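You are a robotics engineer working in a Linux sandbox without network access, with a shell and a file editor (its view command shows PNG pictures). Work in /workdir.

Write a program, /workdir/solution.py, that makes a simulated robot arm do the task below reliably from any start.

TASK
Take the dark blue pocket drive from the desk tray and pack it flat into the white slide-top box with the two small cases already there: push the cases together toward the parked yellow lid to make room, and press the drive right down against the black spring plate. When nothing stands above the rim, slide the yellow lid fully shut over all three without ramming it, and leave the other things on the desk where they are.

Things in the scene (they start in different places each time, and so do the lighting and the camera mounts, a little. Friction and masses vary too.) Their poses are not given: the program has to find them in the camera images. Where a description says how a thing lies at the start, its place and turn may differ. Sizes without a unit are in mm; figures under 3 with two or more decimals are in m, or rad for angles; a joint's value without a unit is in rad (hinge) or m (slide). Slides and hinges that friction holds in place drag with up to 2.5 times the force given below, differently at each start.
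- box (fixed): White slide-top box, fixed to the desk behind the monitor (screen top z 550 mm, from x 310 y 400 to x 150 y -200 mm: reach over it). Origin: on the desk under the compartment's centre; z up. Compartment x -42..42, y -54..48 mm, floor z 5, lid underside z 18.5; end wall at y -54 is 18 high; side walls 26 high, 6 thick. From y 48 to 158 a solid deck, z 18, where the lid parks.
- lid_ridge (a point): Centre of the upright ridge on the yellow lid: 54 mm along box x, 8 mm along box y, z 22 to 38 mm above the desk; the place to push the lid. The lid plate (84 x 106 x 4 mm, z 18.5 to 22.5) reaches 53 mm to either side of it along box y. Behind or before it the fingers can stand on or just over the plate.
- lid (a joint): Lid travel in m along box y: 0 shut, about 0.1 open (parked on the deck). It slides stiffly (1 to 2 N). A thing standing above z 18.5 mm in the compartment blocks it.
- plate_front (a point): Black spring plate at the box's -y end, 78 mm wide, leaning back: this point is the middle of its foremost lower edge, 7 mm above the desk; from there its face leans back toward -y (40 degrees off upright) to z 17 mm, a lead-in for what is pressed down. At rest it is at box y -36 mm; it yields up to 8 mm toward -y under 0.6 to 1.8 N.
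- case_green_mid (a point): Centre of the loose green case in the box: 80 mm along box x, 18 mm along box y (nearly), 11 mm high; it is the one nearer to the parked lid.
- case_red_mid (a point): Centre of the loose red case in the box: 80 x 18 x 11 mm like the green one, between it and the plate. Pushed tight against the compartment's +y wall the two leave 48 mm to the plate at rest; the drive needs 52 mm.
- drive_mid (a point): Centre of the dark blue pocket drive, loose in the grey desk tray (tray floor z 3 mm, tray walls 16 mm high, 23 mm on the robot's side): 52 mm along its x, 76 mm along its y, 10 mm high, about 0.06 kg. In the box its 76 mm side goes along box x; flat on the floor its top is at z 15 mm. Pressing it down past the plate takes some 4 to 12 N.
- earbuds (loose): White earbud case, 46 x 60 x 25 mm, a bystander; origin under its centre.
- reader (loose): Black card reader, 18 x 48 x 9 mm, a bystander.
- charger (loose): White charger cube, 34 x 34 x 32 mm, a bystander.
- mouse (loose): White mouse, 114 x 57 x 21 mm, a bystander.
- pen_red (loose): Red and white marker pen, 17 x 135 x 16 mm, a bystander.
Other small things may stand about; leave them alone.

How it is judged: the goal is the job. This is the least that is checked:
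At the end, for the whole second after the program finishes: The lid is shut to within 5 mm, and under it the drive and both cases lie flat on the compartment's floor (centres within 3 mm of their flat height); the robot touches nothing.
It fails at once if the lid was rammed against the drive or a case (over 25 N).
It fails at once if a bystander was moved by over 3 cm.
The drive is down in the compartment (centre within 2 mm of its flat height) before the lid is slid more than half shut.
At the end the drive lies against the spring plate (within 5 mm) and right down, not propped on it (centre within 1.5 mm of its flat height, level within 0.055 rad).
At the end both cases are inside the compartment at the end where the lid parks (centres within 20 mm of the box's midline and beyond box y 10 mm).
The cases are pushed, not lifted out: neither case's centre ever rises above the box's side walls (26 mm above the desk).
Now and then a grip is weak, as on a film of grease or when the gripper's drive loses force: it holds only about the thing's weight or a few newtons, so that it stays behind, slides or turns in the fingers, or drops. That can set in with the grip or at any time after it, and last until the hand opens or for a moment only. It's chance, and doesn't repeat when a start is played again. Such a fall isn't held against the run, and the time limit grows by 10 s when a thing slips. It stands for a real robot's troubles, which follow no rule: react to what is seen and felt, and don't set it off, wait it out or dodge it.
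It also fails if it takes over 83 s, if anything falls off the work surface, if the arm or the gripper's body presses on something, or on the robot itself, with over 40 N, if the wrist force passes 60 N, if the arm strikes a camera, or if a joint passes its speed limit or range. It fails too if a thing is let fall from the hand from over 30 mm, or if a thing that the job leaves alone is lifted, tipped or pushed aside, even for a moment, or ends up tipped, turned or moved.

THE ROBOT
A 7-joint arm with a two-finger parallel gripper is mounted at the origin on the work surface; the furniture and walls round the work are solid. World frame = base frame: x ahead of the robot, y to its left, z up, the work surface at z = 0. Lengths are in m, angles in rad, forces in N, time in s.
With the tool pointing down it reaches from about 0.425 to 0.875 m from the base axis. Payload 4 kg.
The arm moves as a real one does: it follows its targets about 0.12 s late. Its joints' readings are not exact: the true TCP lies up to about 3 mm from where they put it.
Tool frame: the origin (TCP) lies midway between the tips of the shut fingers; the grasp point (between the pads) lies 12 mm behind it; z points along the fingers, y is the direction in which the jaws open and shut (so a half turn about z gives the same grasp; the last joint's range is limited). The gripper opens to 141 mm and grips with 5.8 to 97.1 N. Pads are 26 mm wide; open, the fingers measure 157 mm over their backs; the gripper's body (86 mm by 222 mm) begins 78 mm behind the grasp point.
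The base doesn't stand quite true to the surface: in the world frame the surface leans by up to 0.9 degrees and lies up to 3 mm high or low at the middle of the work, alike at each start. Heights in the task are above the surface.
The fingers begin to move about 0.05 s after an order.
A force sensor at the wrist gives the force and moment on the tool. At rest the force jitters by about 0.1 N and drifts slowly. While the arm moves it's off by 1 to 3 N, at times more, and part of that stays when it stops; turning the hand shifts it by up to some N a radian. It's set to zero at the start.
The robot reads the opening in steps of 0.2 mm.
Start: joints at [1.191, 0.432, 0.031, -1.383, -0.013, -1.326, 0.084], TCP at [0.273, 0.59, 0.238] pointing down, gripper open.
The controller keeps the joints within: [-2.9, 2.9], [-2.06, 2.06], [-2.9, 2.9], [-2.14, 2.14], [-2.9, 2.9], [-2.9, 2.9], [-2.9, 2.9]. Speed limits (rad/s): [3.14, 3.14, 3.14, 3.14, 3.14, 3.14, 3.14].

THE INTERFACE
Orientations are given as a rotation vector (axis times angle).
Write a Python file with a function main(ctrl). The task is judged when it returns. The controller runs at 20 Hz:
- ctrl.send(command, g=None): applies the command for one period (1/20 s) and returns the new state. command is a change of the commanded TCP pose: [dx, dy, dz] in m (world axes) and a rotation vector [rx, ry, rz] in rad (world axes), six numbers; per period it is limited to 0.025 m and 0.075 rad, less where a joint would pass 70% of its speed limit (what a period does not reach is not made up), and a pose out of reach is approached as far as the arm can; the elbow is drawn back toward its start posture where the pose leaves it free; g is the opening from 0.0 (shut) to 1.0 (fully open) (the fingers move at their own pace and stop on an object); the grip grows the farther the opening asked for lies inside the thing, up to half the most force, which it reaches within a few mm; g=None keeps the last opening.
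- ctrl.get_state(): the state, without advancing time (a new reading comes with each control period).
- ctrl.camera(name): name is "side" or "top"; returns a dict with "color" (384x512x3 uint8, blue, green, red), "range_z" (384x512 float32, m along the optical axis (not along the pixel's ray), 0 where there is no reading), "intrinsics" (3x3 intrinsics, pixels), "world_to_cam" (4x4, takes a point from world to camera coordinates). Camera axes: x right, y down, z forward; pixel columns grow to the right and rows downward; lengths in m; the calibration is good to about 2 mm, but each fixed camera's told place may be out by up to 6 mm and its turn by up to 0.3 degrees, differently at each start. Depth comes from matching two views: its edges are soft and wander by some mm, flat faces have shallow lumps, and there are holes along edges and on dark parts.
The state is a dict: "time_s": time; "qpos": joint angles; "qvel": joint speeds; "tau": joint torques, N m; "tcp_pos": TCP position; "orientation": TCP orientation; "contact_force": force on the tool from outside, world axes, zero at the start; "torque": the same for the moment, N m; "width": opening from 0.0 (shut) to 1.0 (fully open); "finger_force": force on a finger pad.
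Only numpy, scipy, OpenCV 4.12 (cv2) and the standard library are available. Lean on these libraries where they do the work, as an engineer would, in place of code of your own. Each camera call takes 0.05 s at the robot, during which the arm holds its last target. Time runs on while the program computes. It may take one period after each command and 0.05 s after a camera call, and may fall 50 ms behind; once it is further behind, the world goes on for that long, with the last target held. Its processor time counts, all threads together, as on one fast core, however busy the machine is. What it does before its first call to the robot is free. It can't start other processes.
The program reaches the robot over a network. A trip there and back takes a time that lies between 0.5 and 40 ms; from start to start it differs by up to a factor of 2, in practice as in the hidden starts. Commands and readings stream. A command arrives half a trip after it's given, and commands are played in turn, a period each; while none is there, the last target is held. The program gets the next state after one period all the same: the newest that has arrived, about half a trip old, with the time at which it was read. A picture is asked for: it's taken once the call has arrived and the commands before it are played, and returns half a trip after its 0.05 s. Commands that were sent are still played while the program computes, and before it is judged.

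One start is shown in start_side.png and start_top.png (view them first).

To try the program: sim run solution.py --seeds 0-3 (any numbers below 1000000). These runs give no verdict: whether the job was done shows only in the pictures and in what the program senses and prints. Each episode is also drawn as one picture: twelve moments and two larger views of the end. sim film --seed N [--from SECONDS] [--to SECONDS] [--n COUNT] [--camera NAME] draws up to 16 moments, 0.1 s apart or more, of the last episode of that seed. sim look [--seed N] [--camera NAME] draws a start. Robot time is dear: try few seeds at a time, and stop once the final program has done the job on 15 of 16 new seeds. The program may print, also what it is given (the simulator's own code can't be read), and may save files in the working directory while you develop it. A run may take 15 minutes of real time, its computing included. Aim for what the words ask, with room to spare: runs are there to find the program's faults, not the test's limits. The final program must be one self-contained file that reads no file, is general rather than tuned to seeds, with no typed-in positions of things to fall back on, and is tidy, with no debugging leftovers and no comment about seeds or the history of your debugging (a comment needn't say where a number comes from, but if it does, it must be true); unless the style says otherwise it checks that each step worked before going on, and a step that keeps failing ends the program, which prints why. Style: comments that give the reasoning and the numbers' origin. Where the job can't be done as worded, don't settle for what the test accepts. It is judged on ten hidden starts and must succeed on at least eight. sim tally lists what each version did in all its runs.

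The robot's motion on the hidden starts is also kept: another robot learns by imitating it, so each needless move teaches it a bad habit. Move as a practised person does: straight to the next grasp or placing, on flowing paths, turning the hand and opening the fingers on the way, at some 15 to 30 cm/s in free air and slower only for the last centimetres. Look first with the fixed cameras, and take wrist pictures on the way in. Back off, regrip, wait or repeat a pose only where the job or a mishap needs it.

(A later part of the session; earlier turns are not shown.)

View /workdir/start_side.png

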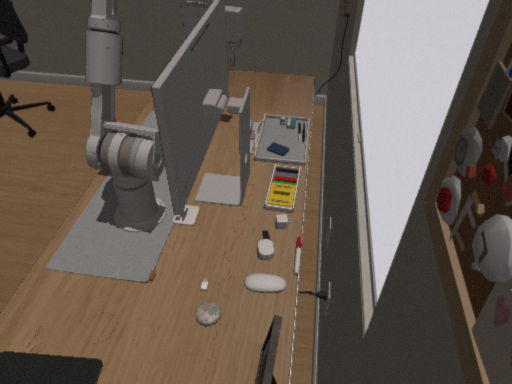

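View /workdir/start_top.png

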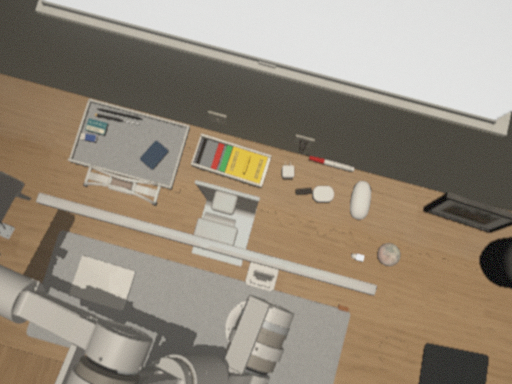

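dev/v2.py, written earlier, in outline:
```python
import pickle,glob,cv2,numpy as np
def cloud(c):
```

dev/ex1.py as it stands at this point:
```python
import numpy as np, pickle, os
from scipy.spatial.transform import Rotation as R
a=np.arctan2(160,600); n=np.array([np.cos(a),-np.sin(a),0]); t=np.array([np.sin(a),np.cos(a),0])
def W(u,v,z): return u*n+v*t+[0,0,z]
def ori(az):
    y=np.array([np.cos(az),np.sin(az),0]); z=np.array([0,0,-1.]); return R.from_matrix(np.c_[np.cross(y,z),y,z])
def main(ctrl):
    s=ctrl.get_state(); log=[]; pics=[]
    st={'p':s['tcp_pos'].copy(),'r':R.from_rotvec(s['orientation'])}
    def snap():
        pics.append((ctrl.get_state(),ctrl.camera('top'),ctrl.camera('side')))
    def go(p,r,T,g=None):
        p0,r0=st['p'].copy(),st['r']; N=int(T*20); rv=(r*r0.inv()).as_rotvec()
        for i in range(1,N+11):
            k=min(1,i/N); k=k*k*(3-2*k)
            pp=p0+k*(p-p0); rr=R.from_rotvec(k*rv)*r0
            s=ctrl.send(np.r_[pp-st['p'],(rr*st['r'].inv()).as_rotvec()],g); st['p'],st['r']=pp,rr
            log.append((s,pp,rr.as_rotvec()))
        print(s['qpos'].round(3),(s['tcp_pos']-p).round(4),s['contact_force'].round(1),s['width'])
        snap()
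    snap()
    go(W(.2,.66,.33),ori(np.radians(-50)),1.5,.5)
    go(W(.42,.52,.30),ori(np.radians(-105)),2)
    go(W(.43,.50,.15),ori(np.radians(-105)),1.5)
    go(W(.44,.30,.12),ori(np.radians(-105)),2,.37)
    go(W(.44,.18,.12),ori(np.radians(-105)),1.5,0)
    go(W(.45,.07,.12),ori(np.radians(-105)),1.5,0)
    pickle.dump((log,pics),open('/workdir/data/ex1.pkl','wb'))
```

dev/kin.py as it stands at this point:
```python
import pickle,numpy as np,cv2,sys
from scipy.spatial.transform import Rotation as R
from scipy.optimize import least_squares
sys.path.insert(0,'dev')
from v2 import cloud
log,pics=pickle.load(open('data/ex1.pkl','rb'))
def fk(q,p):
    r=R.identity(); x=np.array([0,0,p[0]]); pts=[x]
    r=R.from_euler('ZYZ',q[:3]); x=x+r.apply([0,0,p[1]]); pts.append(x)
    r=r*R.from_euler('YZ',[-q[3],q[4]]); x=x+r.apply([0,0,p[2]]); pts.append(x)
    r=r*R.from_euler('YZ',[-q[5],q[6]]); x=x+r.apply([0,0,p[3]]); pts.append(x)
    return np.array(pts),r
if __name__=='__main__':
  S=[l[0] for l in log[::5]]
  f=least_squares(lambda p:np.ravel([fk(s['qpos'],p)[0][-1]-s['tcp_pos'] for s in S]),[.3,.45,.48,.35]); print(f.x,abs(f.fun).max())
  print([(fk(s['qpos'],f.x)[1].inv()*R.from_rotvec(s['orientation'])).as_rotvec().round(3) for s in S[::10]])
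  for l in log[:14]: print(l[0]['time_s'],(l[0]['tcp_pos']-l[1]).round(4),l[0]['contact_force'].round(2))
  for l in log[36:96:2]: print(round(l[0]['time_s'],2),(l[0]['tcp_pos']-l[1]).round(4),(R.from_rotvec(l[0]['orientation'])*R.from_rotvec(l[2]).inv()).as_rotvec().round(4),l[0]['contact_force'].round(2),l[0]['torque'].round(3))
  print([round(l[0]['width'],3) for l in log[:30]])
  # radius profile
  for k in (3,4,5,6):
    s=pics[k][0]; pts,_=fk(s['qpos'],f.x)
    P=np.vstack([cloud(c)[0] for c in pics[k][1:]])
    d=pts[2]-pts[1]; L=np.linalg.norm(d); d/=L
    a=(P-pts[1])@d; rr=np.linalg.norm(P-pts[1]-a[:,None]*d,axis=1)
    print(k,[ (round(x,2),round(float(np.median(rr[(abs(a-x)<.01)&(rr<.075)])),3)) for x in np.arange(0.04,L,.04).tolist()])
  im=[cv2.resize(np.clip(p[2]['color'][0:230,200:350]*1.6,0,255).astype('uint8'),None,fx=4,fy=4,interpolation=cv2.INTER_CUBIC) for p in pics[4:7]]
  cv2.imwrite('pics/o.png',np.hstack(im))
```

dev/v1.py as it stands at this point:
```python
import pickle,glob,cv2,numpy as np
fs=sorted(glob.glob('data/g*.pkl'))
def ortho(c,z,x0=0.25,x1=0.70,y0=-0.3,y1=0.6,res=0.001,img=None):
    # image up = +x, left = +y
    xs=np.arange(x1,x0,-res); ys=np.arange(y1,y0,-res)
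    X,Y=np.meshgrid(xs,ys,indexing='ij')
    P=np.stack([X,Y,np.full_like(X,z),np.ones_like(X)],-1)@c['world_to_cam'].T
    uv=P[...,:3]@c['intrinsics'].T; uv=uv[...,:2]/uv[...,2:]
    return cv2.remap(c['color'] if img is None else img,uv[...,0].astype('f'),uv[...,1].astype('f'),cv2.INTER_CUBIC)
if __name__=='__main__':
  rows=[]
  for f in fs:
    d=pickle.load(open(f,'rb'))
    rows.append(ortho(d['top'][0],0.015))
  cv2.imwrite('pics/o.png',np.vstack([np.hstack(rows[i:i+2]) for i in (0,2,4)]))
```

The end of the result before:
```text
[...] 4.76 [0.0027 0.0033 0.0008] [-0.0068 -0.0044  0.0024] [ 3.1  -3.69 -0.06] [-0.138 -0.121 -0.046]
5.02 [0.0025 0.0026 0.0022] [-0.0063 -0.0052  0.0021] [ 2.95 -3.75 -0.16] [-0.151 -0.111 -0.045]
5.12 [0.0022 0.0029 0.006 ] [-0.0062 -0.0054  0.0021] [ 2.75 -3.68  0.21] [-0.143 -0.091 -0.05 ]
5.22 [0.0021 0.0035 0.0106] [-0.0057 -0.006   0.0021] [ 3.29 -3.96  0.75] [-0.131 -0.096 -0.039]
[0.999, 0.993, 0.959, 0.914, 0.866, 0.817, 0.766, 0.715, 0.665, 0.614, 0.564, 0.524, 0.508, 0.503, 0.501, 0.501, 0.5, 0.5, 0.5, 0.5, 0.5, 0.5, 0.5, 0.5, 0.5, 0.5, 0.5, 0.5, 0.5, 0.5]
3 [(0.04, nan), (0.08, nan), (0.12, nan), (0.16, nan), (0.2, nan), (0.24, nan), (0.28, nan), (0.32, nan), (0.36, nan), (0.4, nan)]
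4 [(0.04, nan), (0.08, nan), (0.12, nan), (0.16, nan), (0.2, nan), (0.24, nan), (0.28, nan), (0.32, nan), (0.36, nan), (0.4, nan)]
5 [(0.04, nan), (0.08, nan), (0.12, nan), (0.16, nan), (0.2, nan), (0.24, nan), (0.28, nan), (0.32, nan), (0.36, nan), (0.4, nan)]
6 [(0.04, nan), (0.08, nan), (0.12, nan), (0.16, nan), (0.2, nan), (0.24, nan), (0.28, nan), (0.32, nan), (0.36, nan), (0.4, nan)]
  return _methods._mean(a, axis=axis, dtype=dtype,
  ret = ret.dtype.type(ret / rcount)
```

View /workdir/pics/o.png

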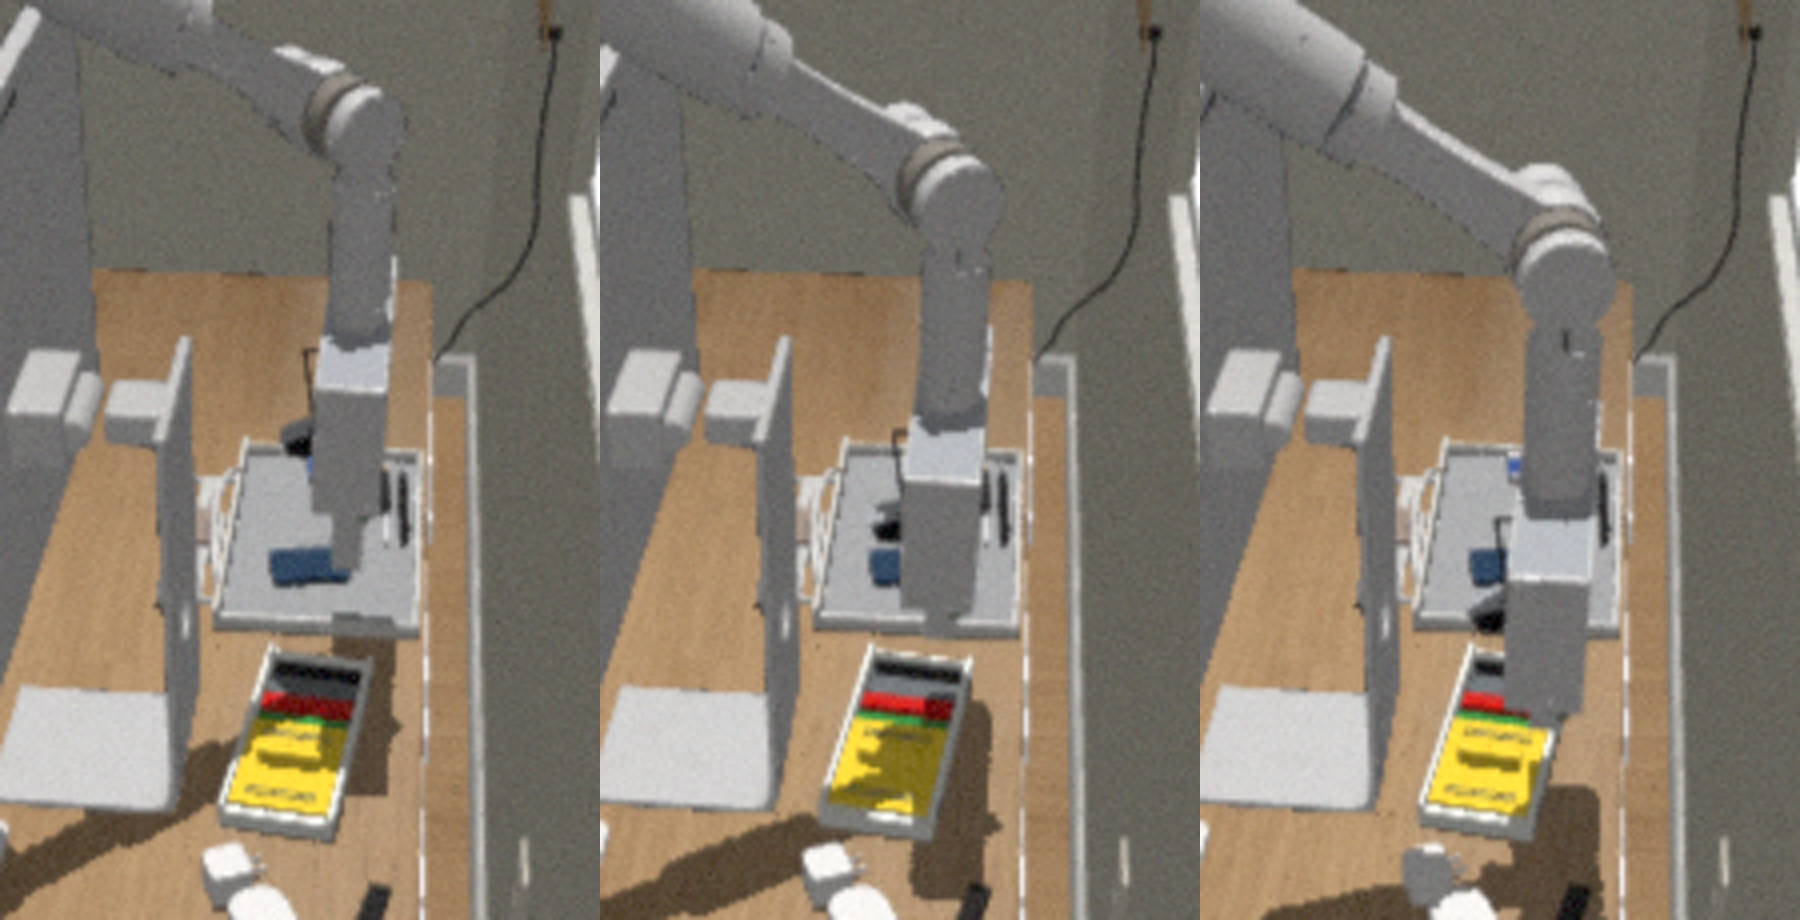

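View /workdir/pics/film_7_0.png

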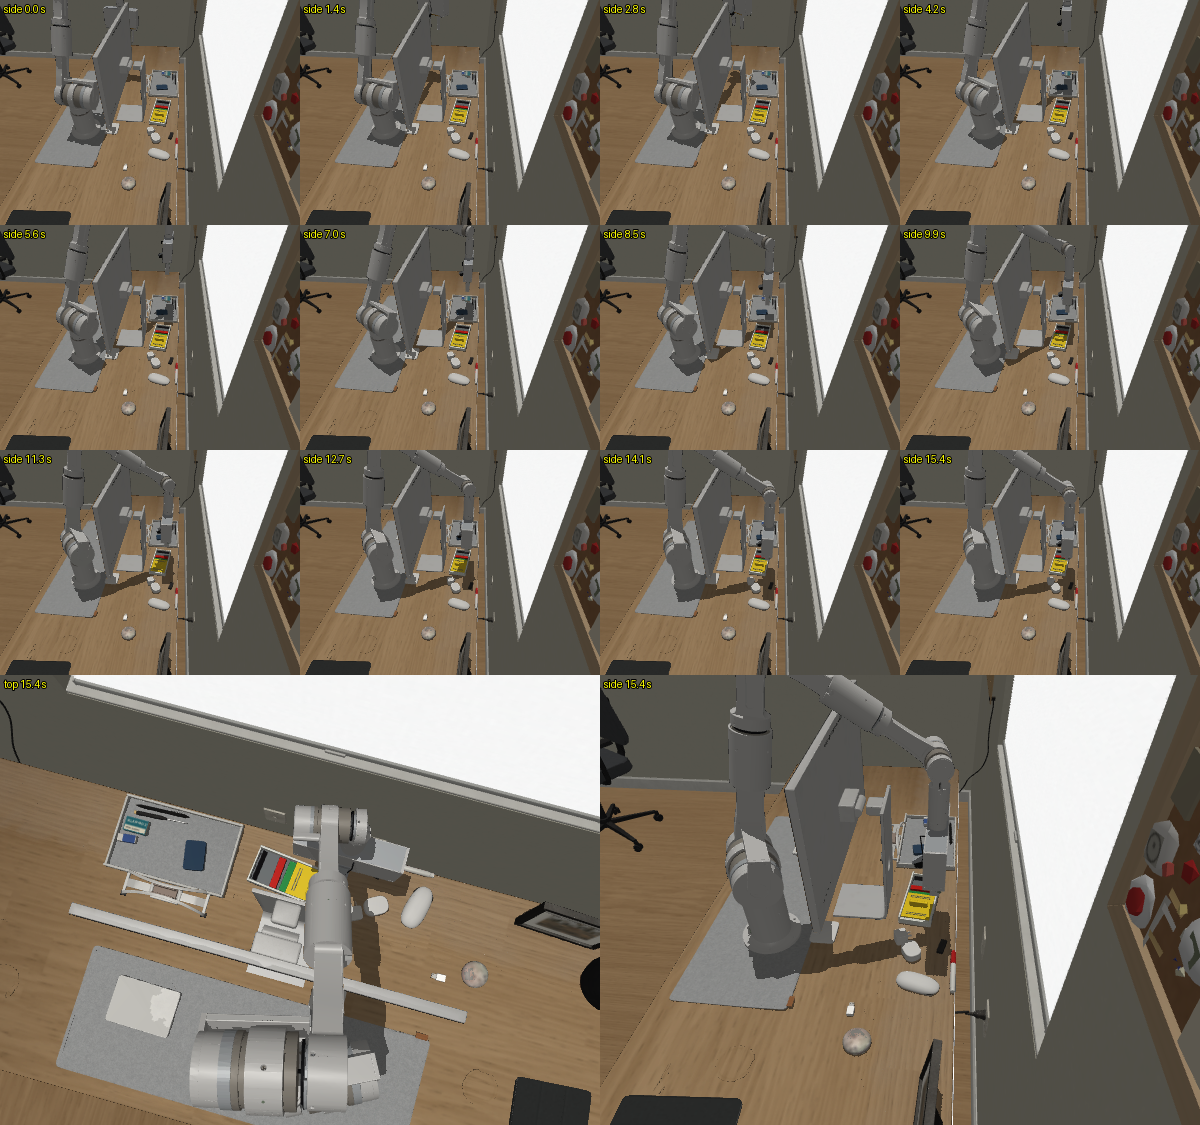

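```bash
cd /workdir; cat > dev/kin.py <<'E'
import pickle,numpy as np,cv2,sys
from scipy.spatial.transform import Rotation as R
from scipy.optimize import least_squares
sys.path.insert(0,'dev')
from v2 import cloud
log,pics=pickle.load(open('data/ex1.pkl','rb'))
AX=np.array([[0,0,1],[0,1,0],[0,0,1],[0,-1,0],[0,0,1],[0,-1,0],[0,0,1.]])
def fk(q,p):
    p=p.reshape(8,3); r=R.identity(); x=np.zeros(3); pts=[]
    for i in range(7):
        x=x+r.apply(p[i]); pts.append(x); r=r*R.from_rotvec(AX[i]*q[i])
    pts.append(x+r.apply(p[7]))
    return np.array(pts),r
if __name__=='__main__':
  S=[l[0] for l in log[::5]]
  p0=np.zeros((8,3)); p0[1,2]=.28;p0[3,2]=.5;p0[5,2]=.5;p0[7,2]=.4; p0=p0.ravel()
  f=least_squares(lambda p:np.r_[np.ravel([fk(s['qpos'],p)[0][-1]-s['tcp_pos'] for s in S]),1e-5*(p-p0)],p0); print(f.x.reshape(8,3).round(4),abs(f.fun).max())
  np.save('data/kin.npy',f.x)
  Ps=[];Cs=[]
  for k in (2,3,4,5,6):
    s=pics[k][0]
    for c in pics[k][1:]:
      P,C=cloud(c); Q=R.from_rotvec(s['orientation']).inv().apply(P-s['tcp_pos'])
      m=(abs(Q[:,0])<.11)&(abs(Q[:,1])<.15)&(Q[:,2]<.03)&(Q[:,2]>-.55)
      Ps.append(Q[m]);Cs.append(C[m])
  Q=np.vstack(Ps);C=np.vstack(Cs)
  ims=[]
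  for a,b in((0,2),(1,2)):
    im=np.full((1200,640,3),(90,0,60),np.uint8)
    for x in np.arange(-.15,.16,.05): cv2.line(im,(int(320+x*2000),0),(int(320+x*2000),1200),(0,100,0))
    for x in np.arange(-.55,.05,.05): cv2.line(im,(0,int(1120+x*2000)),(640,int(1120+x*2000)),(0,100,0)); cv2.putText(im,'%.2f'%x,(0,int(1120+x*2000)),0,.4,(0,255,255))
    for q,c in zip(Q,C): cv2.circle(im,(int(320+q[a]*2000),int(1120+q[b]*2000)),1,(c*1.5).tolist(),-1)
    ims.append(im)
  cv2.imwrite('pics/o.png',np.hstack(ims))
E
python3 dev/kin.py
```

View /workdir/pics/o.png

```text
[[-0.      0.     -0.0186]
 [ 0.      0.0363  0.2614]
 [-0.      0.0363  0.0066]
 [ 0.     -0.0339  0.5066]
 [-0.     -0.0339 -0.028 ]
 [ 0.     -0.0263  0.472 ]
 [ 0.     -0.0263 -0.0191]
 [-0.      0.      0.3809]] 3.626499694709994e-07
```

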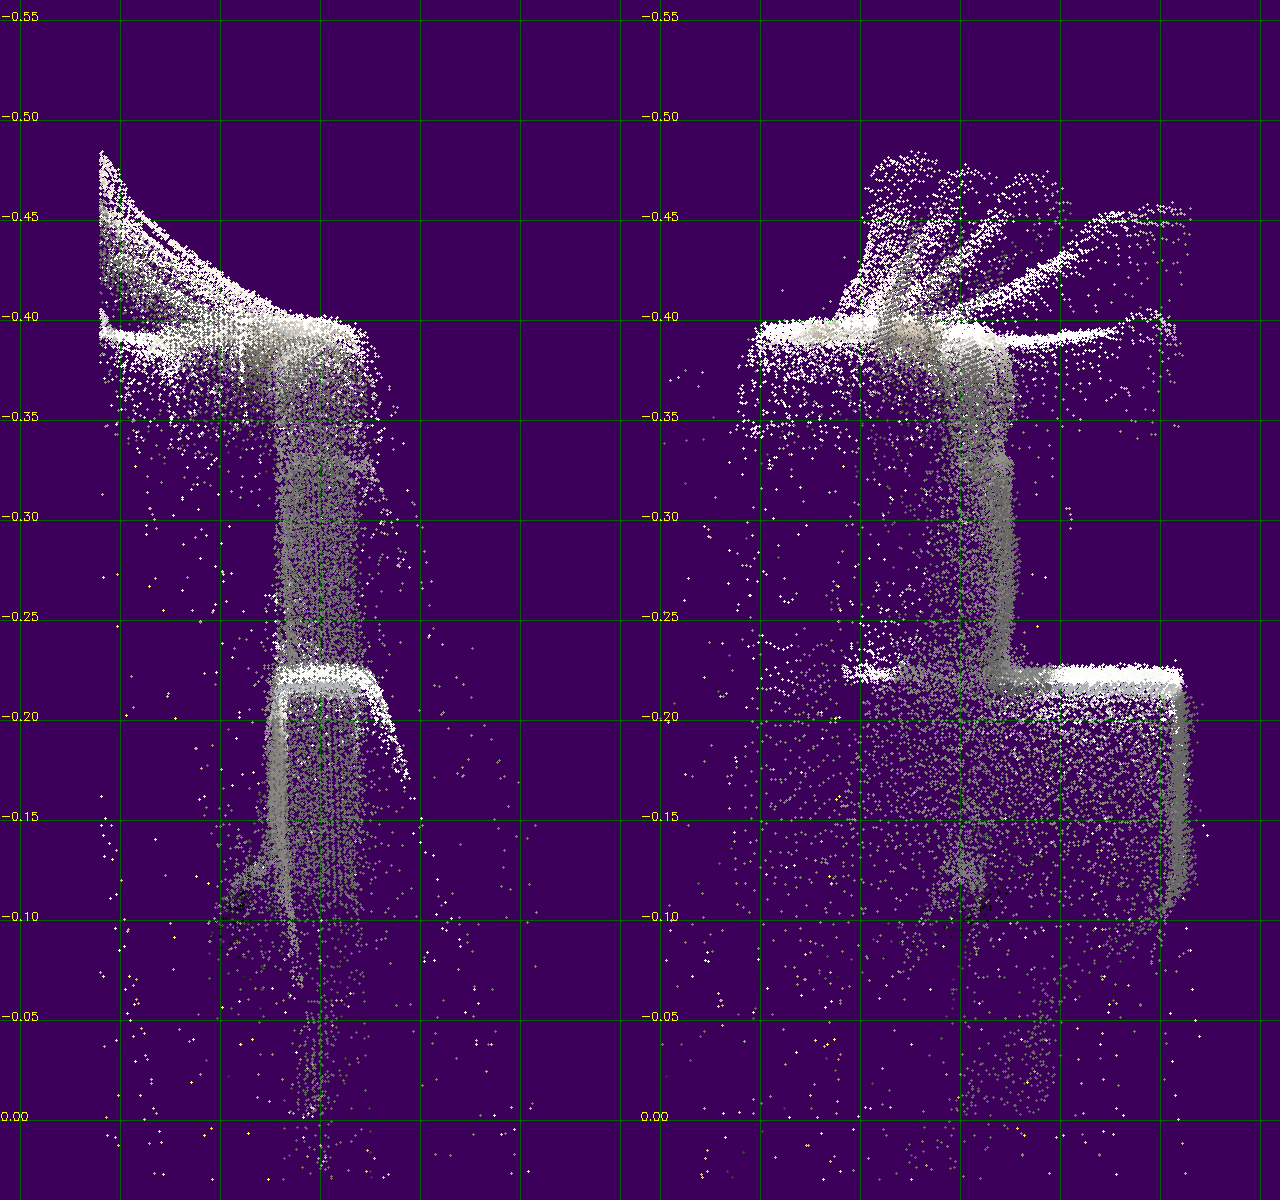

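```bash
cd /workdir; cat > dev/clear.py <<'E'
import sys; sys.path.insert(0,'dev')
from kin import *
from ex1 import W,ori,n,t
p=np.load('data/kin.npy'); q0=np.array([1.191, 0.432, 0.031, -1.383, -0.013, -1.326, 0.084])
def ik(x,r,qi=None):
    def f(q):
        pts,rr=fk(q,p); return np.r_[pts[-1]-x,(rr*R.from_rotvec([0,0,np.pi])*r.inv()).as_rotvec(),1e-3*(q-q0)]
    return least_squares(f,q0 if qi is None else qi).x
M=np.array([W(.195,v,.55) for v in np.linspace(-.15,.47,125)])
def clear(q):
    pts,r=fk(q,p); r4=R.from_euler('ZYZ',q[:3])*R.from_euler('Y',-q[3]); d=r4.apply([0,0,1])
    a=(M-pts[4])@d; dist=np.linalg.norm(M-pts[4]-np.clip(a,0,.47)[:,None]*d,axis=1); i=dist.argmin()
    return dist[i].round(3),a[i].round(2)
if __name__=='__main__':
  for k in (3,4,5,6):
    s=pics[k][0]; q=s['qpos']; pts,_=fk(q,p); d=(R.from_euler('ZYZ',q[:3])*R.from_euler('Y',-q[3])).apply([0,0,1])
    P=np.vstack([cloud(c)[0] for c in pics[k][1:]])
    a=(P-pts[4])@d; rr=np.linalg.norm(P-pts[4]-a[:,None]*d,axis=1)
    print(k,[ (round(x,2),round(float(np.median(rr[(abs(a-x)<.01)&(rr<.075)])),3)) for x in np.arange(0.04,.47,.04).tolist()],clear(q))
    print(q.round(2),ik(s['tcp_pos'],R.from_rotvec(s['orientation'])).round(2))
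  for u,v,z in [(.11,.64,.238),(.2,.64,.25),(.25,.64,.22),(.3,.62,.2),(.35,.6,.15),(.4,.55,.1),(.39,.5,.005),(.39,.42,.005),(.45,.52,.005),(.47,.42,.005),(.41,.22,.008),(.41,.14,.01),(.41,.05,.028),(.40,.03,.028),(.44,.05,.028)]:
    for tilt in (0,8):
      q=ik(W(u,v,z),R.from_rotvec(t*np.radians(tilt))*ori(np.radians(-105)))
      print(u,v,z,tilt,q.round(2),clear(q))
E
python3 dev/clear.py
```

```text
3 [(0.04, 0.048), (0.08, 0.034), (0.12, 0.028), (0.16, 0.025), (0.2, 0.035), (0.24, 0.039), (0.28, 0.039), (0.32, 0.035), (0.36, 0.024), (0.4, 0.024), (0.44, 0.031)] (np.float64(0.081), np.float64(0.21))
[ 0.71  0.53 -0.05 -1.45  0.02 -1.16  0.92] [ 0.88  0.59 -0.32 -1.4   0.18 -1.18  0.8 ]
4 [(0.04, 0.048), (0.08, 0.034), (0.12, 0.029), (0.16, 0.027), (0.2, 0.037), (0.24, 0.039), (0.28, 0.038), (0.32, 0.032), (0.36, 0.021), (0.4, 0.021), (0.44, 0.03)] (np.float64(0.085), np.float64(0.23))
[ 0.52  0.34 -0.11 -1.82  0.03 -0.98  0.66] [ 0.77  0.43 -0.44 -1.75  0.21 -1.    0.51]
5 [(0.04, 0.048), (0.08, 0.036), (0.12, 0.03), (0.16, 0.027), (0.2, 0.035), (0.24, 0.037), (0.28, 0.037), (0.32, 0.032), (0.36, 0.019), (0.4, 0.021), (0.44, 0.031)] (np.float64(0.086), np.float64(0.24))
[ 0.37  0.25 -0.16 -1.95  0.04 -0.94  0.46] [ 0.66  0.34 -0.51 -1.88  0.19 -0.96  0.32]
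6 [(0.04, 0.049), (0.08, 0.034), (0.12, 0.028), (0.16, 0.026), (0.2, 0.034), (0.24, 0.039), (0.28, 0.036), (0.32, 0.031), (0.36, 0.018), (0.4, 0.021), (0.44, 0.031)] (np.float64(0.093), np.float64(0.23))
[ 0.2   0.23 -0.22 -1.98  0.05 -0.93  0.21] [ 0.48  0.32 -0.56 -1.93  0.2  -0.95  0.09]
0.11 0.64 0.238 0 [ 1.38  0.49 -0.25 -1.33  0.12 -1.33  1.39] (np.float64(0.187), np.float64(0.34))
0.11 0.64 0.238 8 [ 1.26  0.5  -0.2  -1.3   0.23 -1.39  1.3 ] (np.float64(0.154), np.float64(0.33))
0.2 0.64 0.25 0 [ 1.23  0.53 -0.25 -1.25  0.13 -1.38  1.25] (np.float64(0.137), np.float64(0.32))
0.2 0.64 0.25 8 [ 1.12  0.55 -0.19 -1.2   0.23 -1.46  1.18] (np.float64(0.113), np.float64(0.31))
0.25 0.64 0.22 0 [ 1.16  0.58 -0.26 -1.24  0.14 -1.34  1.17] (np.float64(0.099), np.float64(0.31))
0.25 0.64 0.22 8 [ 1.05  0.6  -0.19 -1.18  0.24 -1.43  1.11] (np.float64(0.08), np.float64(0.28))
0.3 0.62 0.2 0 [ 1.09  0.59 -0.27 -1.26  0.15 -1.3   1.08] (np.float64(0.066), np.float64(0.3))
0.3 0.62 0.2 8 [ 0.97  0.62 -0.2  -1.19  0.24 -1.41  1.02] (np.float64(0.063), np.float64(0.27))
0.35 0.6 0.15 0 [ 1.02  0.64 -0.28 -1.31  0.18 -1.22  0.99] (np.float64(0.032), np.float64(0.28))
0.35 0.6 0.15 8 [ 0.9   0.67 -0.21 -1.23  0.25 -1.34  0.93] (np.float64(0.05), np.float64(0.22))
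0.4 0.55 0.1 0 [ 0.94  0.66 -0.31 -1.4   0.21 -1.11  0.86] (np.float64(0.03), np.float64(0.22))
0.4 0.55 0.1 8 [ 0.82  0.7  -0.23 -1.31  0.27 -1.24  0.8 ] (np.float64(0.05), np.float64(0.16))
0.39 0.5 0.005 0 [ 0.95  0.71 -0.34 -1.59  0.28 -0.89  0.76] (np.float64(0.003), np.float64(0.19))
0.39 0.5 0.005 8 [ 0.82  0.74 -0.26 -1.51  0.33 -1.03  0.7 ] (np.float64(0.026), np.float64(0.14))
0.39 0.42 0.005 0 [ 0.91  0.64 -0.38 -1.75  0.31 -0.82  0.65] (np.float64(0.006), np.float64(0.2))
0.39 0.42 0.005 8 [ 0.79  0.67 -0.31 -1.66  0.35 -0.97  0.58] (np.float64(0.036), np.float64(0.16))
0.45 0.52 0.005 0 [ 0.85  0.78 -0.3  -1.44  0.26 -0.96  0.74] (np.float64(0.019), np.float64(0.13))
0.45 0.52 0.005 8 [ 0.74  0.81 -0.22 -1.35  0.29 -1.11  0.69] (np.float64(0.04), np.float64(0.08))
0.47 0.42 0.005 0 [ 0.77  0.7  -0.34 -1.6   0.28 -0.88  0.59] (np.float64(0.042), np.float64(0.14))
0.47 0.42 0.005 8 [ 0.66  0.74 -0.27 -1.5   0.31 -1.05  0.53] (np.float64(0.063), np.float64(0.09))
0.41 0.22 0.008 0 [ 0.68  0.5  -0.44 -2.01  0.32 -0.71  0.3 ] (np.float64(0.041), np.float64(0.2))
0.41 0.22 0.008 8 [ 0.57  0.55 -0.39 -1.9   0.35 -0.88  0.24] (np.float64(0.068), np.float64(0.16))
0.41 0.14 0.01 0 [ 0.56  0.45 -0.46 -2.08  0.32 -0.68  0.14] (np.float64(0.051), np.float64(0.2))
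0.41 0.14 0.01 8 [ 0.46  0.52 -0.42 -1.97  0.33 -0.86  0.1 ] (np.float64(0.077), np.float64(0.16))
0.41 0.05 0.028 0 [ 0.4   0.4  -0.5  -2.11  0.29 -0.7  -0.04] (np.float64(0.062), np.float64(0.21))
0.41 0.05 0.028 8 [ 0.32  0.47 -0.47 -2.    0.3  -0.88 -0.06] (np.float64(0.088), np.float64(0.17))
0.4 0.03 0.028 0 [ 0.37  0.38 -0.51 -2.13  0.29 -0.69 -0.08] (np.float64(0.059), np.float64(0.21))
0.4 0.03 0.028 8 [ 0.3   0.46 -0.48 -2.03  0.29 -0.87 -0.1 ] (np.float64(0.086), np.float64(0.18))
0.44 0.05 0.028 0 [ 0.35  0.44 -0.48 -2.04  0.3  -0.73 -0.05] (np.float64(0.078), np.float64(0.19))
0.44 0.05 0.028 8 [ 0.28  0.51 -0.45 -1.93  0.3  -0.91 -0.07] (np.float64(0.101), np.float64(0.15))
```

```bash
cd /workdir; cat > dev/null.py <<'E'
import sys; sys.path.insert(0,'dev')
from clear import *
def jac(q):
    pts,_=fk(q,p); r=R.identity(); J=[]
    for i in range(7):
        a=r.apply(AX[i]); J.append(np.r_[np.cross(a,pts[-1]-pts[i]),a]); r=r*R.from_rotvec(AX[i]*q[i])
    return np.array(J).T
Q=np.array([l[0]['qpos'] for l in log]);T=np.array([l[0]['time_s'] for l in log])
for i in range(0,len(Q)-5,8):
    N=np.linalg.svd(jac(Q[i]))[2][-1]; N*=np.sign(N[2])
    print(round(T[i],2),Q[i].round(3),'nullvel %.4f'%(N@(Q[i+4]-Q[i])/(T[i+4]-T[i])),'err %.3f'%(N@(q0-Q[i])),N.round(2))
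E
python3 dev/null.py
```

```text
0.2 [ 1.188  0.433  0.034 -1.388 -0.01  -1.328  0.085] nullvel -0.0037 err -0.004 [-0.5  -0.12  0.74 -0.14 -0.32  0.01  0.25]
0.6 [ 1.187  0.433  0.025 -1.354 -0.009 -1.353  0.117] nullvel 0.0158 err 0.000 [-0.5  -0.12  0.74 -0.14 -0.32  0.01  0.25]
1.0 [ 1.147  0.455  0.003 -1.251 -0.005 -1.433  0.219] nullvel 0.0355 err -0.007 [-0.48 -0.13  0.75 -0.15 -0.33  0.01  0.24]
1.4 [ 1.108  0.483 -0.008 -1.131 -0.002 -1.523  0.332] nullvel 0.0303 err -0.016 [-0.45 -0.13  0.76 -0.15 -0.36  0.02  0.24]
1.8 [ 1.089  0.498 -0.005 -1.073 -0.004 -1.566  0.386] nullvel 0.0473 err -0.026 [-0.43 -0.13  0.76 -0.15 -0.37  0.02  0.24]
2.36 [ 1.081  0.498  0.012 -1.073 -0.012 -1.566  0.391] nullvel 0.0226 err -0.047 [-0.43 -0.13  0.76 -0.15 -0.36  0.02  0.24]
2.76 [ 1.068  0.489  0.006 -1.092 -0.009 -1.558  0.429] nullvel 0.0409 err -0.060 [-0.44 -0.13  0.76 -0.15 -0.36  0.02  0.24]
3.16 [ 1.008  0.472 -0.044 -1.136  0.012 -1.531  0.547] nullvel 0.0614 err -0.081 [-0.45 -0.14  0.76 -0.15 -0.35  0.02  0.24]
3.56 [ 0.927  0.466 -0.099 -1.169  0.036 -1.506  0.698] nullvel 0.0928 err -0.111 [-0.45 -0.15  0.76 -0.14 -0.35  0.02  0.24]
3.96 [ 0.842  0.47  -0.138 -1.176  0.054 -1.492  0.837] nullvel 0.0903 err -0.148 [-0.44 -0.16  0.75 -0.14 -0.36  0.03  0.25]
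4.36 [ 0.793  0.484 -0.143 -1.176  0.058 -1.486  0.917] nullvel 0.0952 err -0.183 [-0.44 -0.16  0.75 -0.14 -0.37  0.03  0.25]
4.76 [ 0.777  0.484 -0.114 -1.176  0.045 -1.485  0.931] nullvel 0.0550 err -0.221 [-0.44 -0.15  0.75 -0.14 -0.36  0.03  0.25]
5.32 [ 0.762  0.476 -0.092 -1.202  0.034 -1.465  0.936] nullvel 0.0743 err -0.260 [-0.45 -0.15  0.75 -0.14 -0.36  0.02  0.25]
5.72 [ 0.749  0.479 -0.082 -1.294  0.031 -1.365  0.93 ] nullvel 0.0608 err -0.305 [-0.46 -0.15  0.74 -0.14 -0.36  0.02  0.26]
6.12 [ 0.734  0.503 -0.075 -1.394  0.03  -1.243  0.919] nullvel 0.0493 err -0.349 [-0.47 -0.14  0.72 -0.14 -0.38  0.03  0.28]
6.52 [ 0.721  0.525 -0.065 -1.447  0.027 -1.17   0.914] nullvel 0.0413 err -0.381 [-0.46 -0.14  0.71 -0.14 -0.39  0.03  0.3 ]
6.92 [ 0.713  0.526 -0.054 -1.453  0.02  -1.165  0.918] nullvel 0.0228 err -0.399 [-0.46 -0.14  0.71 -0.14 -0.39  0.02  0.3 ]
7.48 [ 0.703  0.517 -0.047 -1.47   0.016 -1.154  0.916] nullvel 0.0423 err -0.416 [-0.47 -0.14  0.71 -0.14 -0.39  0.02  0.3 ]
7.88 [ 0.672  0.473 -0.055 -1.551  0.018 -1.116  0.873] nullvel 0.0228 err -0.437 [-0.49 -0.14  0.71 -0.14 -0.37  0.02  0.29]
8.28 [ 0.624  0.418 -0.077 -1.66   0.026 -1.063  0.801] nullvel 0.0224 err -0.455 [-0.52 -0.14  0.7  -0.14 -0.34  0.02  0.29]
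8.68 [ 0.571  0.372 -0.098 -1.754  0.032 -1.016  0.723] nullvel 0.0229 err -0.470 [-0.54 -0.14  0.7  -0.13 -0.31  0.02  0.28]
9.07 [ 0.53   0.346 -0.11  -1.808  0.035 -0.989  0.668] nullvel 0.0184 err -0.483 [-0.55 -0.14  0.7  -0.13 -0.3   0.02  0.27]
9.48 [ 0.52   0.341 -0.108 -1.817  0.035 -0.983  0.66 ] nullvel 0.0202 err -0.490 [-0.56 -0.14  0.7  -0.13 -0.3   0.02  0.27]
10.03 [ 0.513  0.338 -0.102 -1.821  0.032 -0.981  0.66 ] nullvel 0.0248 err -0.501 [-0.56 -0.14  0.7  -0.13 -0.3   0.02  0.27]
10.43 [ 0.48   0.312 -0.113 -1.859  0.032 -0.969  0.612] nullvel 0.0155 err -0.509 [-0.57 -0.14  0.7  -0.13 -0.28  0.02  0.25]
10.83 [ 0.425  0.277 -0.137 -1.909  0.036 -0.955  0.532] nullvel 0.0088 err -0.517 [-0.59 -0.14  0.71 -0.13 -0.26  0.01  0.24]
11.23 [ 0.381  0.255 -0.156 -1.94   0.039 -0.947  0.466] nullvel 0.0080 err -0.523 [-0.6  -0.14  0.71 -0.12 -0.24  0.01  0.23]
11.63 [ 0.372  0.251 -0.158 -1.945  0.04  -0.946  0.456] nullvel 0.0057 err -0.526 [-0.6  -0.14  0.71 -0.12 -0.24  0.01  0.22]
12.19 [ 0.367  0.25  -0.156 -1.947  0.04  -0.944  0.453] nullvel 0.0102 err -0.530 [-0.6  -0.14  0.71 -0.12 -0.24  0.01  0.22]
12.59 [ 0.329  0.24  -0.171 -1.961  0.041 -0.94   0.394] nullvel 0.0171 err -0.533 [-0.6  -0.14  0.71 -0.12 -0.23  0.01  0.22]
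12.99 [ 0.26   0.23  -0.199 -1.976  0.048 -0.935  0.3  ] nullvel -0.0016 err -0.539 [-0.61 -0.15  0.71 -0.12 -0.23  0.01  0.21]
13.39 [ 0.211  0.227 -0.219 -1.982  0.053 -0.933  0.226] nullvel 0.0020 err -0.539 [-0.61 -0.15  0.7  -0.12 -0.23  0.01  0.21]
```

```bash
cd /workdir; cat > dev/clear2.py <<'E'
import sys; sys.path.insert(0,'dev')
from clear import *
def ik3(x,r,q3):
    def f(q):
        pts,rr=fk(q,p); return np.r_[pts[-1]-x,(rr*R.from_rotvec([0,0,np.pi])*r.inv()).as_rotvec(),q[2]-q3]
    return least_squares(f,q0).x
def margin(q):
    pts,r=fk(q,p); r4=R.from_euler('ZYZ',q[:3])*R.from_euler('Y',-q[3]); d=r4.apply([0,0,1])
    a=np.clip((M-pts[4])@d,0,.47); dist=np.linalg.norm(M-pts[4]-a[:,None]*d,axis=1)-np.interp(a,[0,.05,.2,.33,.36],[.055,.055,.042,.042,.032])-.008
    # elbow motor
    e=pts[3]+np.linspace(0,.2,10)[:,None]*r4.apply([0,1,0]); de=np.linalg.norm(e[:,None]-M,axis=2).min()-.065-.008
    return '%3.0f/%3.0f/wu%.2f'%(dist.min()*1e3,de*1e3,pts[6]@n)
if __name__=='__main__':
  for u,v,z,yaw in [(.39,.5,.005,0),(.39,.5,.005,35),(.39,.5,.005,-35),(.39,.42,.005,0),(.45,.52,.005,0),(.45,.52,.005,35),(.45,.52,.005,-35),(.47,.42,.005,0),(.41,.22,.008,0),(.41,.14,.01,0),(.41,.05,.028,0),(.46,.2,.008,0)]:
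    for q3 in (-.15,0):
      out=[]
      for tilt in (0,8,14,20,26):
        q=ik3(W(u,v,z),ori(np.radians(-105+yaw))*R.from_euler('y',-tilt,degrees=True),q3); out.append(margin(q))
      print(u,v,z,yaw,q3,out)
E
python3 dev/clear2.py
cat > dev/v4.py <<'E'
import sys; sys.path.insert(0,'dev')
from v1 import *
from ex1 import n,t
for f in fs:
    d=pickle.load(open(f,'rb')); o=ortho(d['top'][0],0.013).astype(int)
    m=((o[...,0]-o[...,2]>20)&(o.sum(2)<330)).astype('uint8'); k,l,st,ce=cv2.connectedComponentsWithStats(m); i=1+st[1:,4].argmax()
    P=np.array([.7-ce[i][1]/1e3,.6-ce[i][0]/1e3,0]); print(P@n,P@t)
E
python3 dev/v4.py
```

```text
0.39 0.5 0.005 0 -0.15 ['-36/ 61/wu0.39', '-18/ 29/wu0.44', '-11/  4/wu0.48', ' -9/-21/wu0.52', ' -9/-46/wu0.56']
0.39 0.5 0.005 0 0 ['-22/ 53/wu0.39', ' -3/ 26/wu0.44', '  5/  6/wu0.48', '  9/-13/wu0.52', ' 10/-34/wu0.56']
0.39 0.5 0.005 35 -0.15 ['-36/ 61/wu0.39', '-28/ 26/wu0.43', '-28/ -4/wu0.47', '-35/-38/wu0.50', '-44/-72/wu0.53']
0.39 0.5 0.005 35 0 ['-22/ 53/wu0.39', '-12/ 20/wu0.43', '-11/ -7/wu0.47', '-15/-35/wu0.50', '-22/-63/wu0.53']
0.39 0.5 0.005 -35 -0.15 ['-36/ 61/wu0.39', '-14/ 43/wu0.43', ' -1/ 29/wu0.47', '  9/ 14/wu0.50', ' 16/  0/wu0.53']
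0.39 0.5 0.005 -35 0 ['-22/ 53/wu0.39', ' -1/ 40/wu0.43', ' 13/ 30/wu0.47', ' 23/ 20/wu0.50', ' 31/  9/wu0.53']
0.39 0.42 0.005 0 -0.15 ['-25/ 81/wu0.39', ' -4/ 52/wu0.44', '  7/ 29/wu0.48', ' 12/  7/wu0.52', ' 14/-18/wu0.56']
0.39 0.42 0.005 0 0 ['-14/ 76/wu0.39', '  9/ 51/wu0.44', ' 21/ 32/wu0.48', ' 27/ 15/wu0.52', ' 31/ -5/wu0.56']
0.45 0.52 0.005 0 -0.15 ['-21/ 19/wu0.45', '-12/-14/wu0.50', '-12/-37/wu0.54', '-14/-63/wu0.58', ' -2/-51/wu0.62']
0.45 0.52 0.005 0 0 [' -5/ 15/wu0.45', '  4/ -9/wu0.50', '  6/-27/wu0.54', '  7/-49/wu0.58', ' 19/-71/wu0.62']
0.45 0.52 0.005 35 -0.15 ['-21/ 19/wu0.45', '-23/-20/wu0.49', '-30/-52/wu0.53', '-37/-59/wu0.56', ' -8/-20/wu0.59']
0.45 0.52 0.005 35 0 [' -5/ 15/wu0.45', ' -6/-18/wu0.49', '-11/-44/wu0.53', '-13/-69/wu0.56', '  9/-35/wu0.59']
0.45 0.52 0.005 -35 -0.15 ['-21/ 19/wu0.45', ' -5/  3/wu0.49', '  3/ -8/wu0.53', ' 10/-22/wu0.56', ' 14/-38/wu0.59']
0.45 0.52 0.005 -35 0 [' -5/ 15/wu0.45', ' 10/  6/wu0.49', ' 19/ -0/wu0.53', ' 26/-10/wu0.56', ' 31/-22/wu0.59']
0.47 0.42 0.005 0 -0.15 ['  5/ 38/wu0.47', ' 15/ 12/wu0.52', ' 18/-10/wu0.56', ' 17/-37/wu0.60', ' 20/-65/wu0.64']
0.47 0.42 0.005 0 0 [' 18/ 40/wu0.47', ' 30/ 19/wu0.52', ' 33/  2/wu0.56', ' 34/-19/wu0.60', ' 39/-43/wu0.64']
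0.41 0.22 0.008 0 -0.15 ['  3/107/wu0.41', ' 27/ 82/wu0.46', ' 41/ 63/wu0.50', ' 50/ 40/wu0.54', ' 56/ 13/wu0.58']
0.41 0.22 0.008 0 0 ['  8/107/wu0.41', ' 34/ 85/wu0.46', ' 48/ 69/wu0.50', ' 59/ 53/wu0.54', ' 66/ 34/wu0.58']
0.41 0.14 0.01 0 -0.15 ['  8/114/wu0.41', ' 34/ 90/wu0.46', ' 49/ 71/wu0.50', ' 59/ 46/wu0.54', ' 67/ 20/wu0.58']
0.41 0.14 0.01 0 0 [' 11/115/wu0.41', ' 38/ 94/wu0.46', ' 53/ 79/wu0.50', ' 65/ 63/wu0.54', ' 74/ 44/wu0.58']
0.41 0.05 0.028 0 -0.15 [' 13/127/wu0.41', ' 40/102/wu0.46', ' 55/ 78/wu0.50', ' 67/ 55/wu0.54', ' 75/ 39/wu0.58']
0.41 0.05 0.028 0 0 [' 13/129/wu0.41', ' 41/105/wu0.46', ' 57/ 90/wu0.50', ' 69/ 75/wu0.54', ' 78/ 60/wu0.58']
0.46 0.2 0.008 0 -0.15 [' 28/ 86/wu0.46', ' 47/ 63/wu0.51', ' 56/ 41/wu0.55', ' 61/ 14/wu0.59', ' 64/-10/wu0.63']
0.46 0.2 0.008 0 0 [' 33/ 89/wu0.46', ' 53/ 70/wu0.51', ' 64/ 55/wu0.55', ' 70/ 37/wu0.59', ' 74/ 18/wu0.63']
0.39613593012908155 0.48148496282759595
0.4212822817704454 0.44146893588392716
0.4072760548776528 0.43317784755463307
0.40459519805976474 0.5007815802699302
0.3975775612082316 0.4995413134134667
0.4054207844897693 0.5070488544136439
```

```bash
cd /workdir; cat > dev/v5.py <<'E'
import sys; sys.path.insert(0,'dev')
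from clear import *
Qs=[];Cs=[]
for k in range(0,7):
    s=pics[k][0]; q=s['qpos']; pts,_=fk(q,p); r4=R.from_euler('ZYZ',q[:3])*R.from_euler('Y',-q[3])
    for c in pics[k][1:]:
        P,C=cloud(c); Q=r4.inv().apply(P-pts[4]); m=(abs(Q[:,0])<.1)&(Q[:,1]>-.12)&(Q[:,1]<.25)&(Q[:,2]>-.08)&(Q[:,2]<.53)&((P[:,2]>.57)|(P@n>.26))
        Qs.append(Q[m]);Cs.append(C[m])
Q=np.vstack(Qs);C=np.vstack(Cs)
def plot(A,B,C,ar,br,s=2500,step=.05):
    im=np.full((int((br[1]-br[0])*s),int((ar[1]-ar[0])*s),3),(90,0,60),np.uint8)
    i=((br[1]-B)*s).astype(int); j=((A-ar[0])*s).astype(int)
    ok=(i>=0)&(i<im.shape[0])&(j>=0)&(j<im.shape[1]); im[i[ok],j[ok]]=np.clip(C[ok]*1.6,0,255)
    for x in np.arange(-1,1.5,step):
        j=int((x-ar[0])*s); i=int((br[1]-x)*s)
        cv2.line(im,(j,0),(j,2000),(0,120,0)); cv2.putText(im,'%.2f'%x,(j,12),0,.4,(0,255,255))
        cv2.line(im,(0,i),(2000,i),(0,120,0)); cv2.putText(im,'%.2f'%x,(0,i),0,.4,(0,255,255))
    return im
a=plot(Q[:,2],-Q[:,0],C,(-.08,.53),(-.1,.1)); b=plot(Q[:,2],Q[:,1],C,(-.08,.53),(-.1,.25))
cv2.imwrite('pics/o.png',np.vstack([a,b]))
import glob
for f in sorted(glob.glob('data/g*.pkl')):
    d=pickle.load(open(f,'rb')); P=np.vstack([cloud(c)[0] for c in d['top']]); u=P@n; v=P@t
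    o=[]
    for v0 in (0,.2,.35,.44):
        m=(abs(v-v0)<.02)&(P[:,2]>.53)&(P[:,2]<.57)&(abs(u-.195)<.03); o.append((np.percentile(u[m],[2,98]).round(3).tolist(),np.percentile(P[m,2],70).round(3).item()))
    print(o)
    for nm in ('top','side'):
      P,C=map(np.vstack,zip(*[cloud(c) for c in d[nm]])); C=C.astype(int)
      m=(abs(P[:,2])<.025)&(C[:,2]-C[:,0]>25)&(P@n>-.1)&(P@n<.5)&(P@t>-.3)&(P@t<.7)
      A=np.c_[P[m,:2]-[.46,.15],np.ones(m.sum())]; z=P[m,2]; w=np.ones(len(z),bool)
      for i in range(5): c=np.linalg.lstsq(A[w],z[w],rcond=None)[0]; w=abs(A@c-z)<.005
      print(nm,c.round(4),(A@c-z)[w].std().round(4))
E
python3 dev/v5.py
```

View /workdir/pics/o.png

```text
[([0.188, 0.2], 0.548), ([0.186, 0.198], 0.544), ([0.187, 0.199], 0.542), ([0.186, 0.198], 0.54)]
top [ 0.0016 -0.0171 -0.0038] 0.0026
side [ 0.0036 -0.0185 -0.0096] 0.0023
[([0.179, 0.191], 0.544), ([0.181, 0.192], 0.542), ([0.181, 0.192], 0.541), ([0.181, 0.192], 0.541)]
top [ 0.0051 -0.0084 -0.0042] 0.0026
side [ 0.0036 -0.0134 -0.0051] 0.0022
[([0.187, 0.199], 0.55), ([0.188, 0.2], 0.549), ([0.19, 0.201], 0.547), ([0.189, 0.201], 0.546)]
top [ 0.0027 -0.0119  0.0034] 0.0025
side [ 0.0003 -0.0085 -0.0039] 0.0023
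[([0.186, 0.199], 0.549), ([0.189, 0.202], 0.546), ([0.19, 0.202], 0.546), ([0.188, 0.197], 0.544)]
top [ 0.0068 -0.0111 -0.0006] 0.0026
side [ 0.0104 -0.0087 -0.0012] 0.0023
[([0.18, 0.191], 0.542), ([0.18, 0.191], 0.538), ([0.183, 0.193], 0.538), ([0.184, 0.193], 0.536)]
top [ 0.0031 -0.0118 -0.008 ] 0.0026
side [ 0.001  -0.0098  0.0006] 0.0023
[([0.183, 0.196], 0.544), ([0.185, 0.198], 0.541), ([0.185, 0.196], 0.54), ([0.186, 0.194], 0.538)]
top [ 0.0043 -0.0121 -0.0047] 0.0026
side [ 0.0074 -0.0104  0.002 ] 0.0023
```

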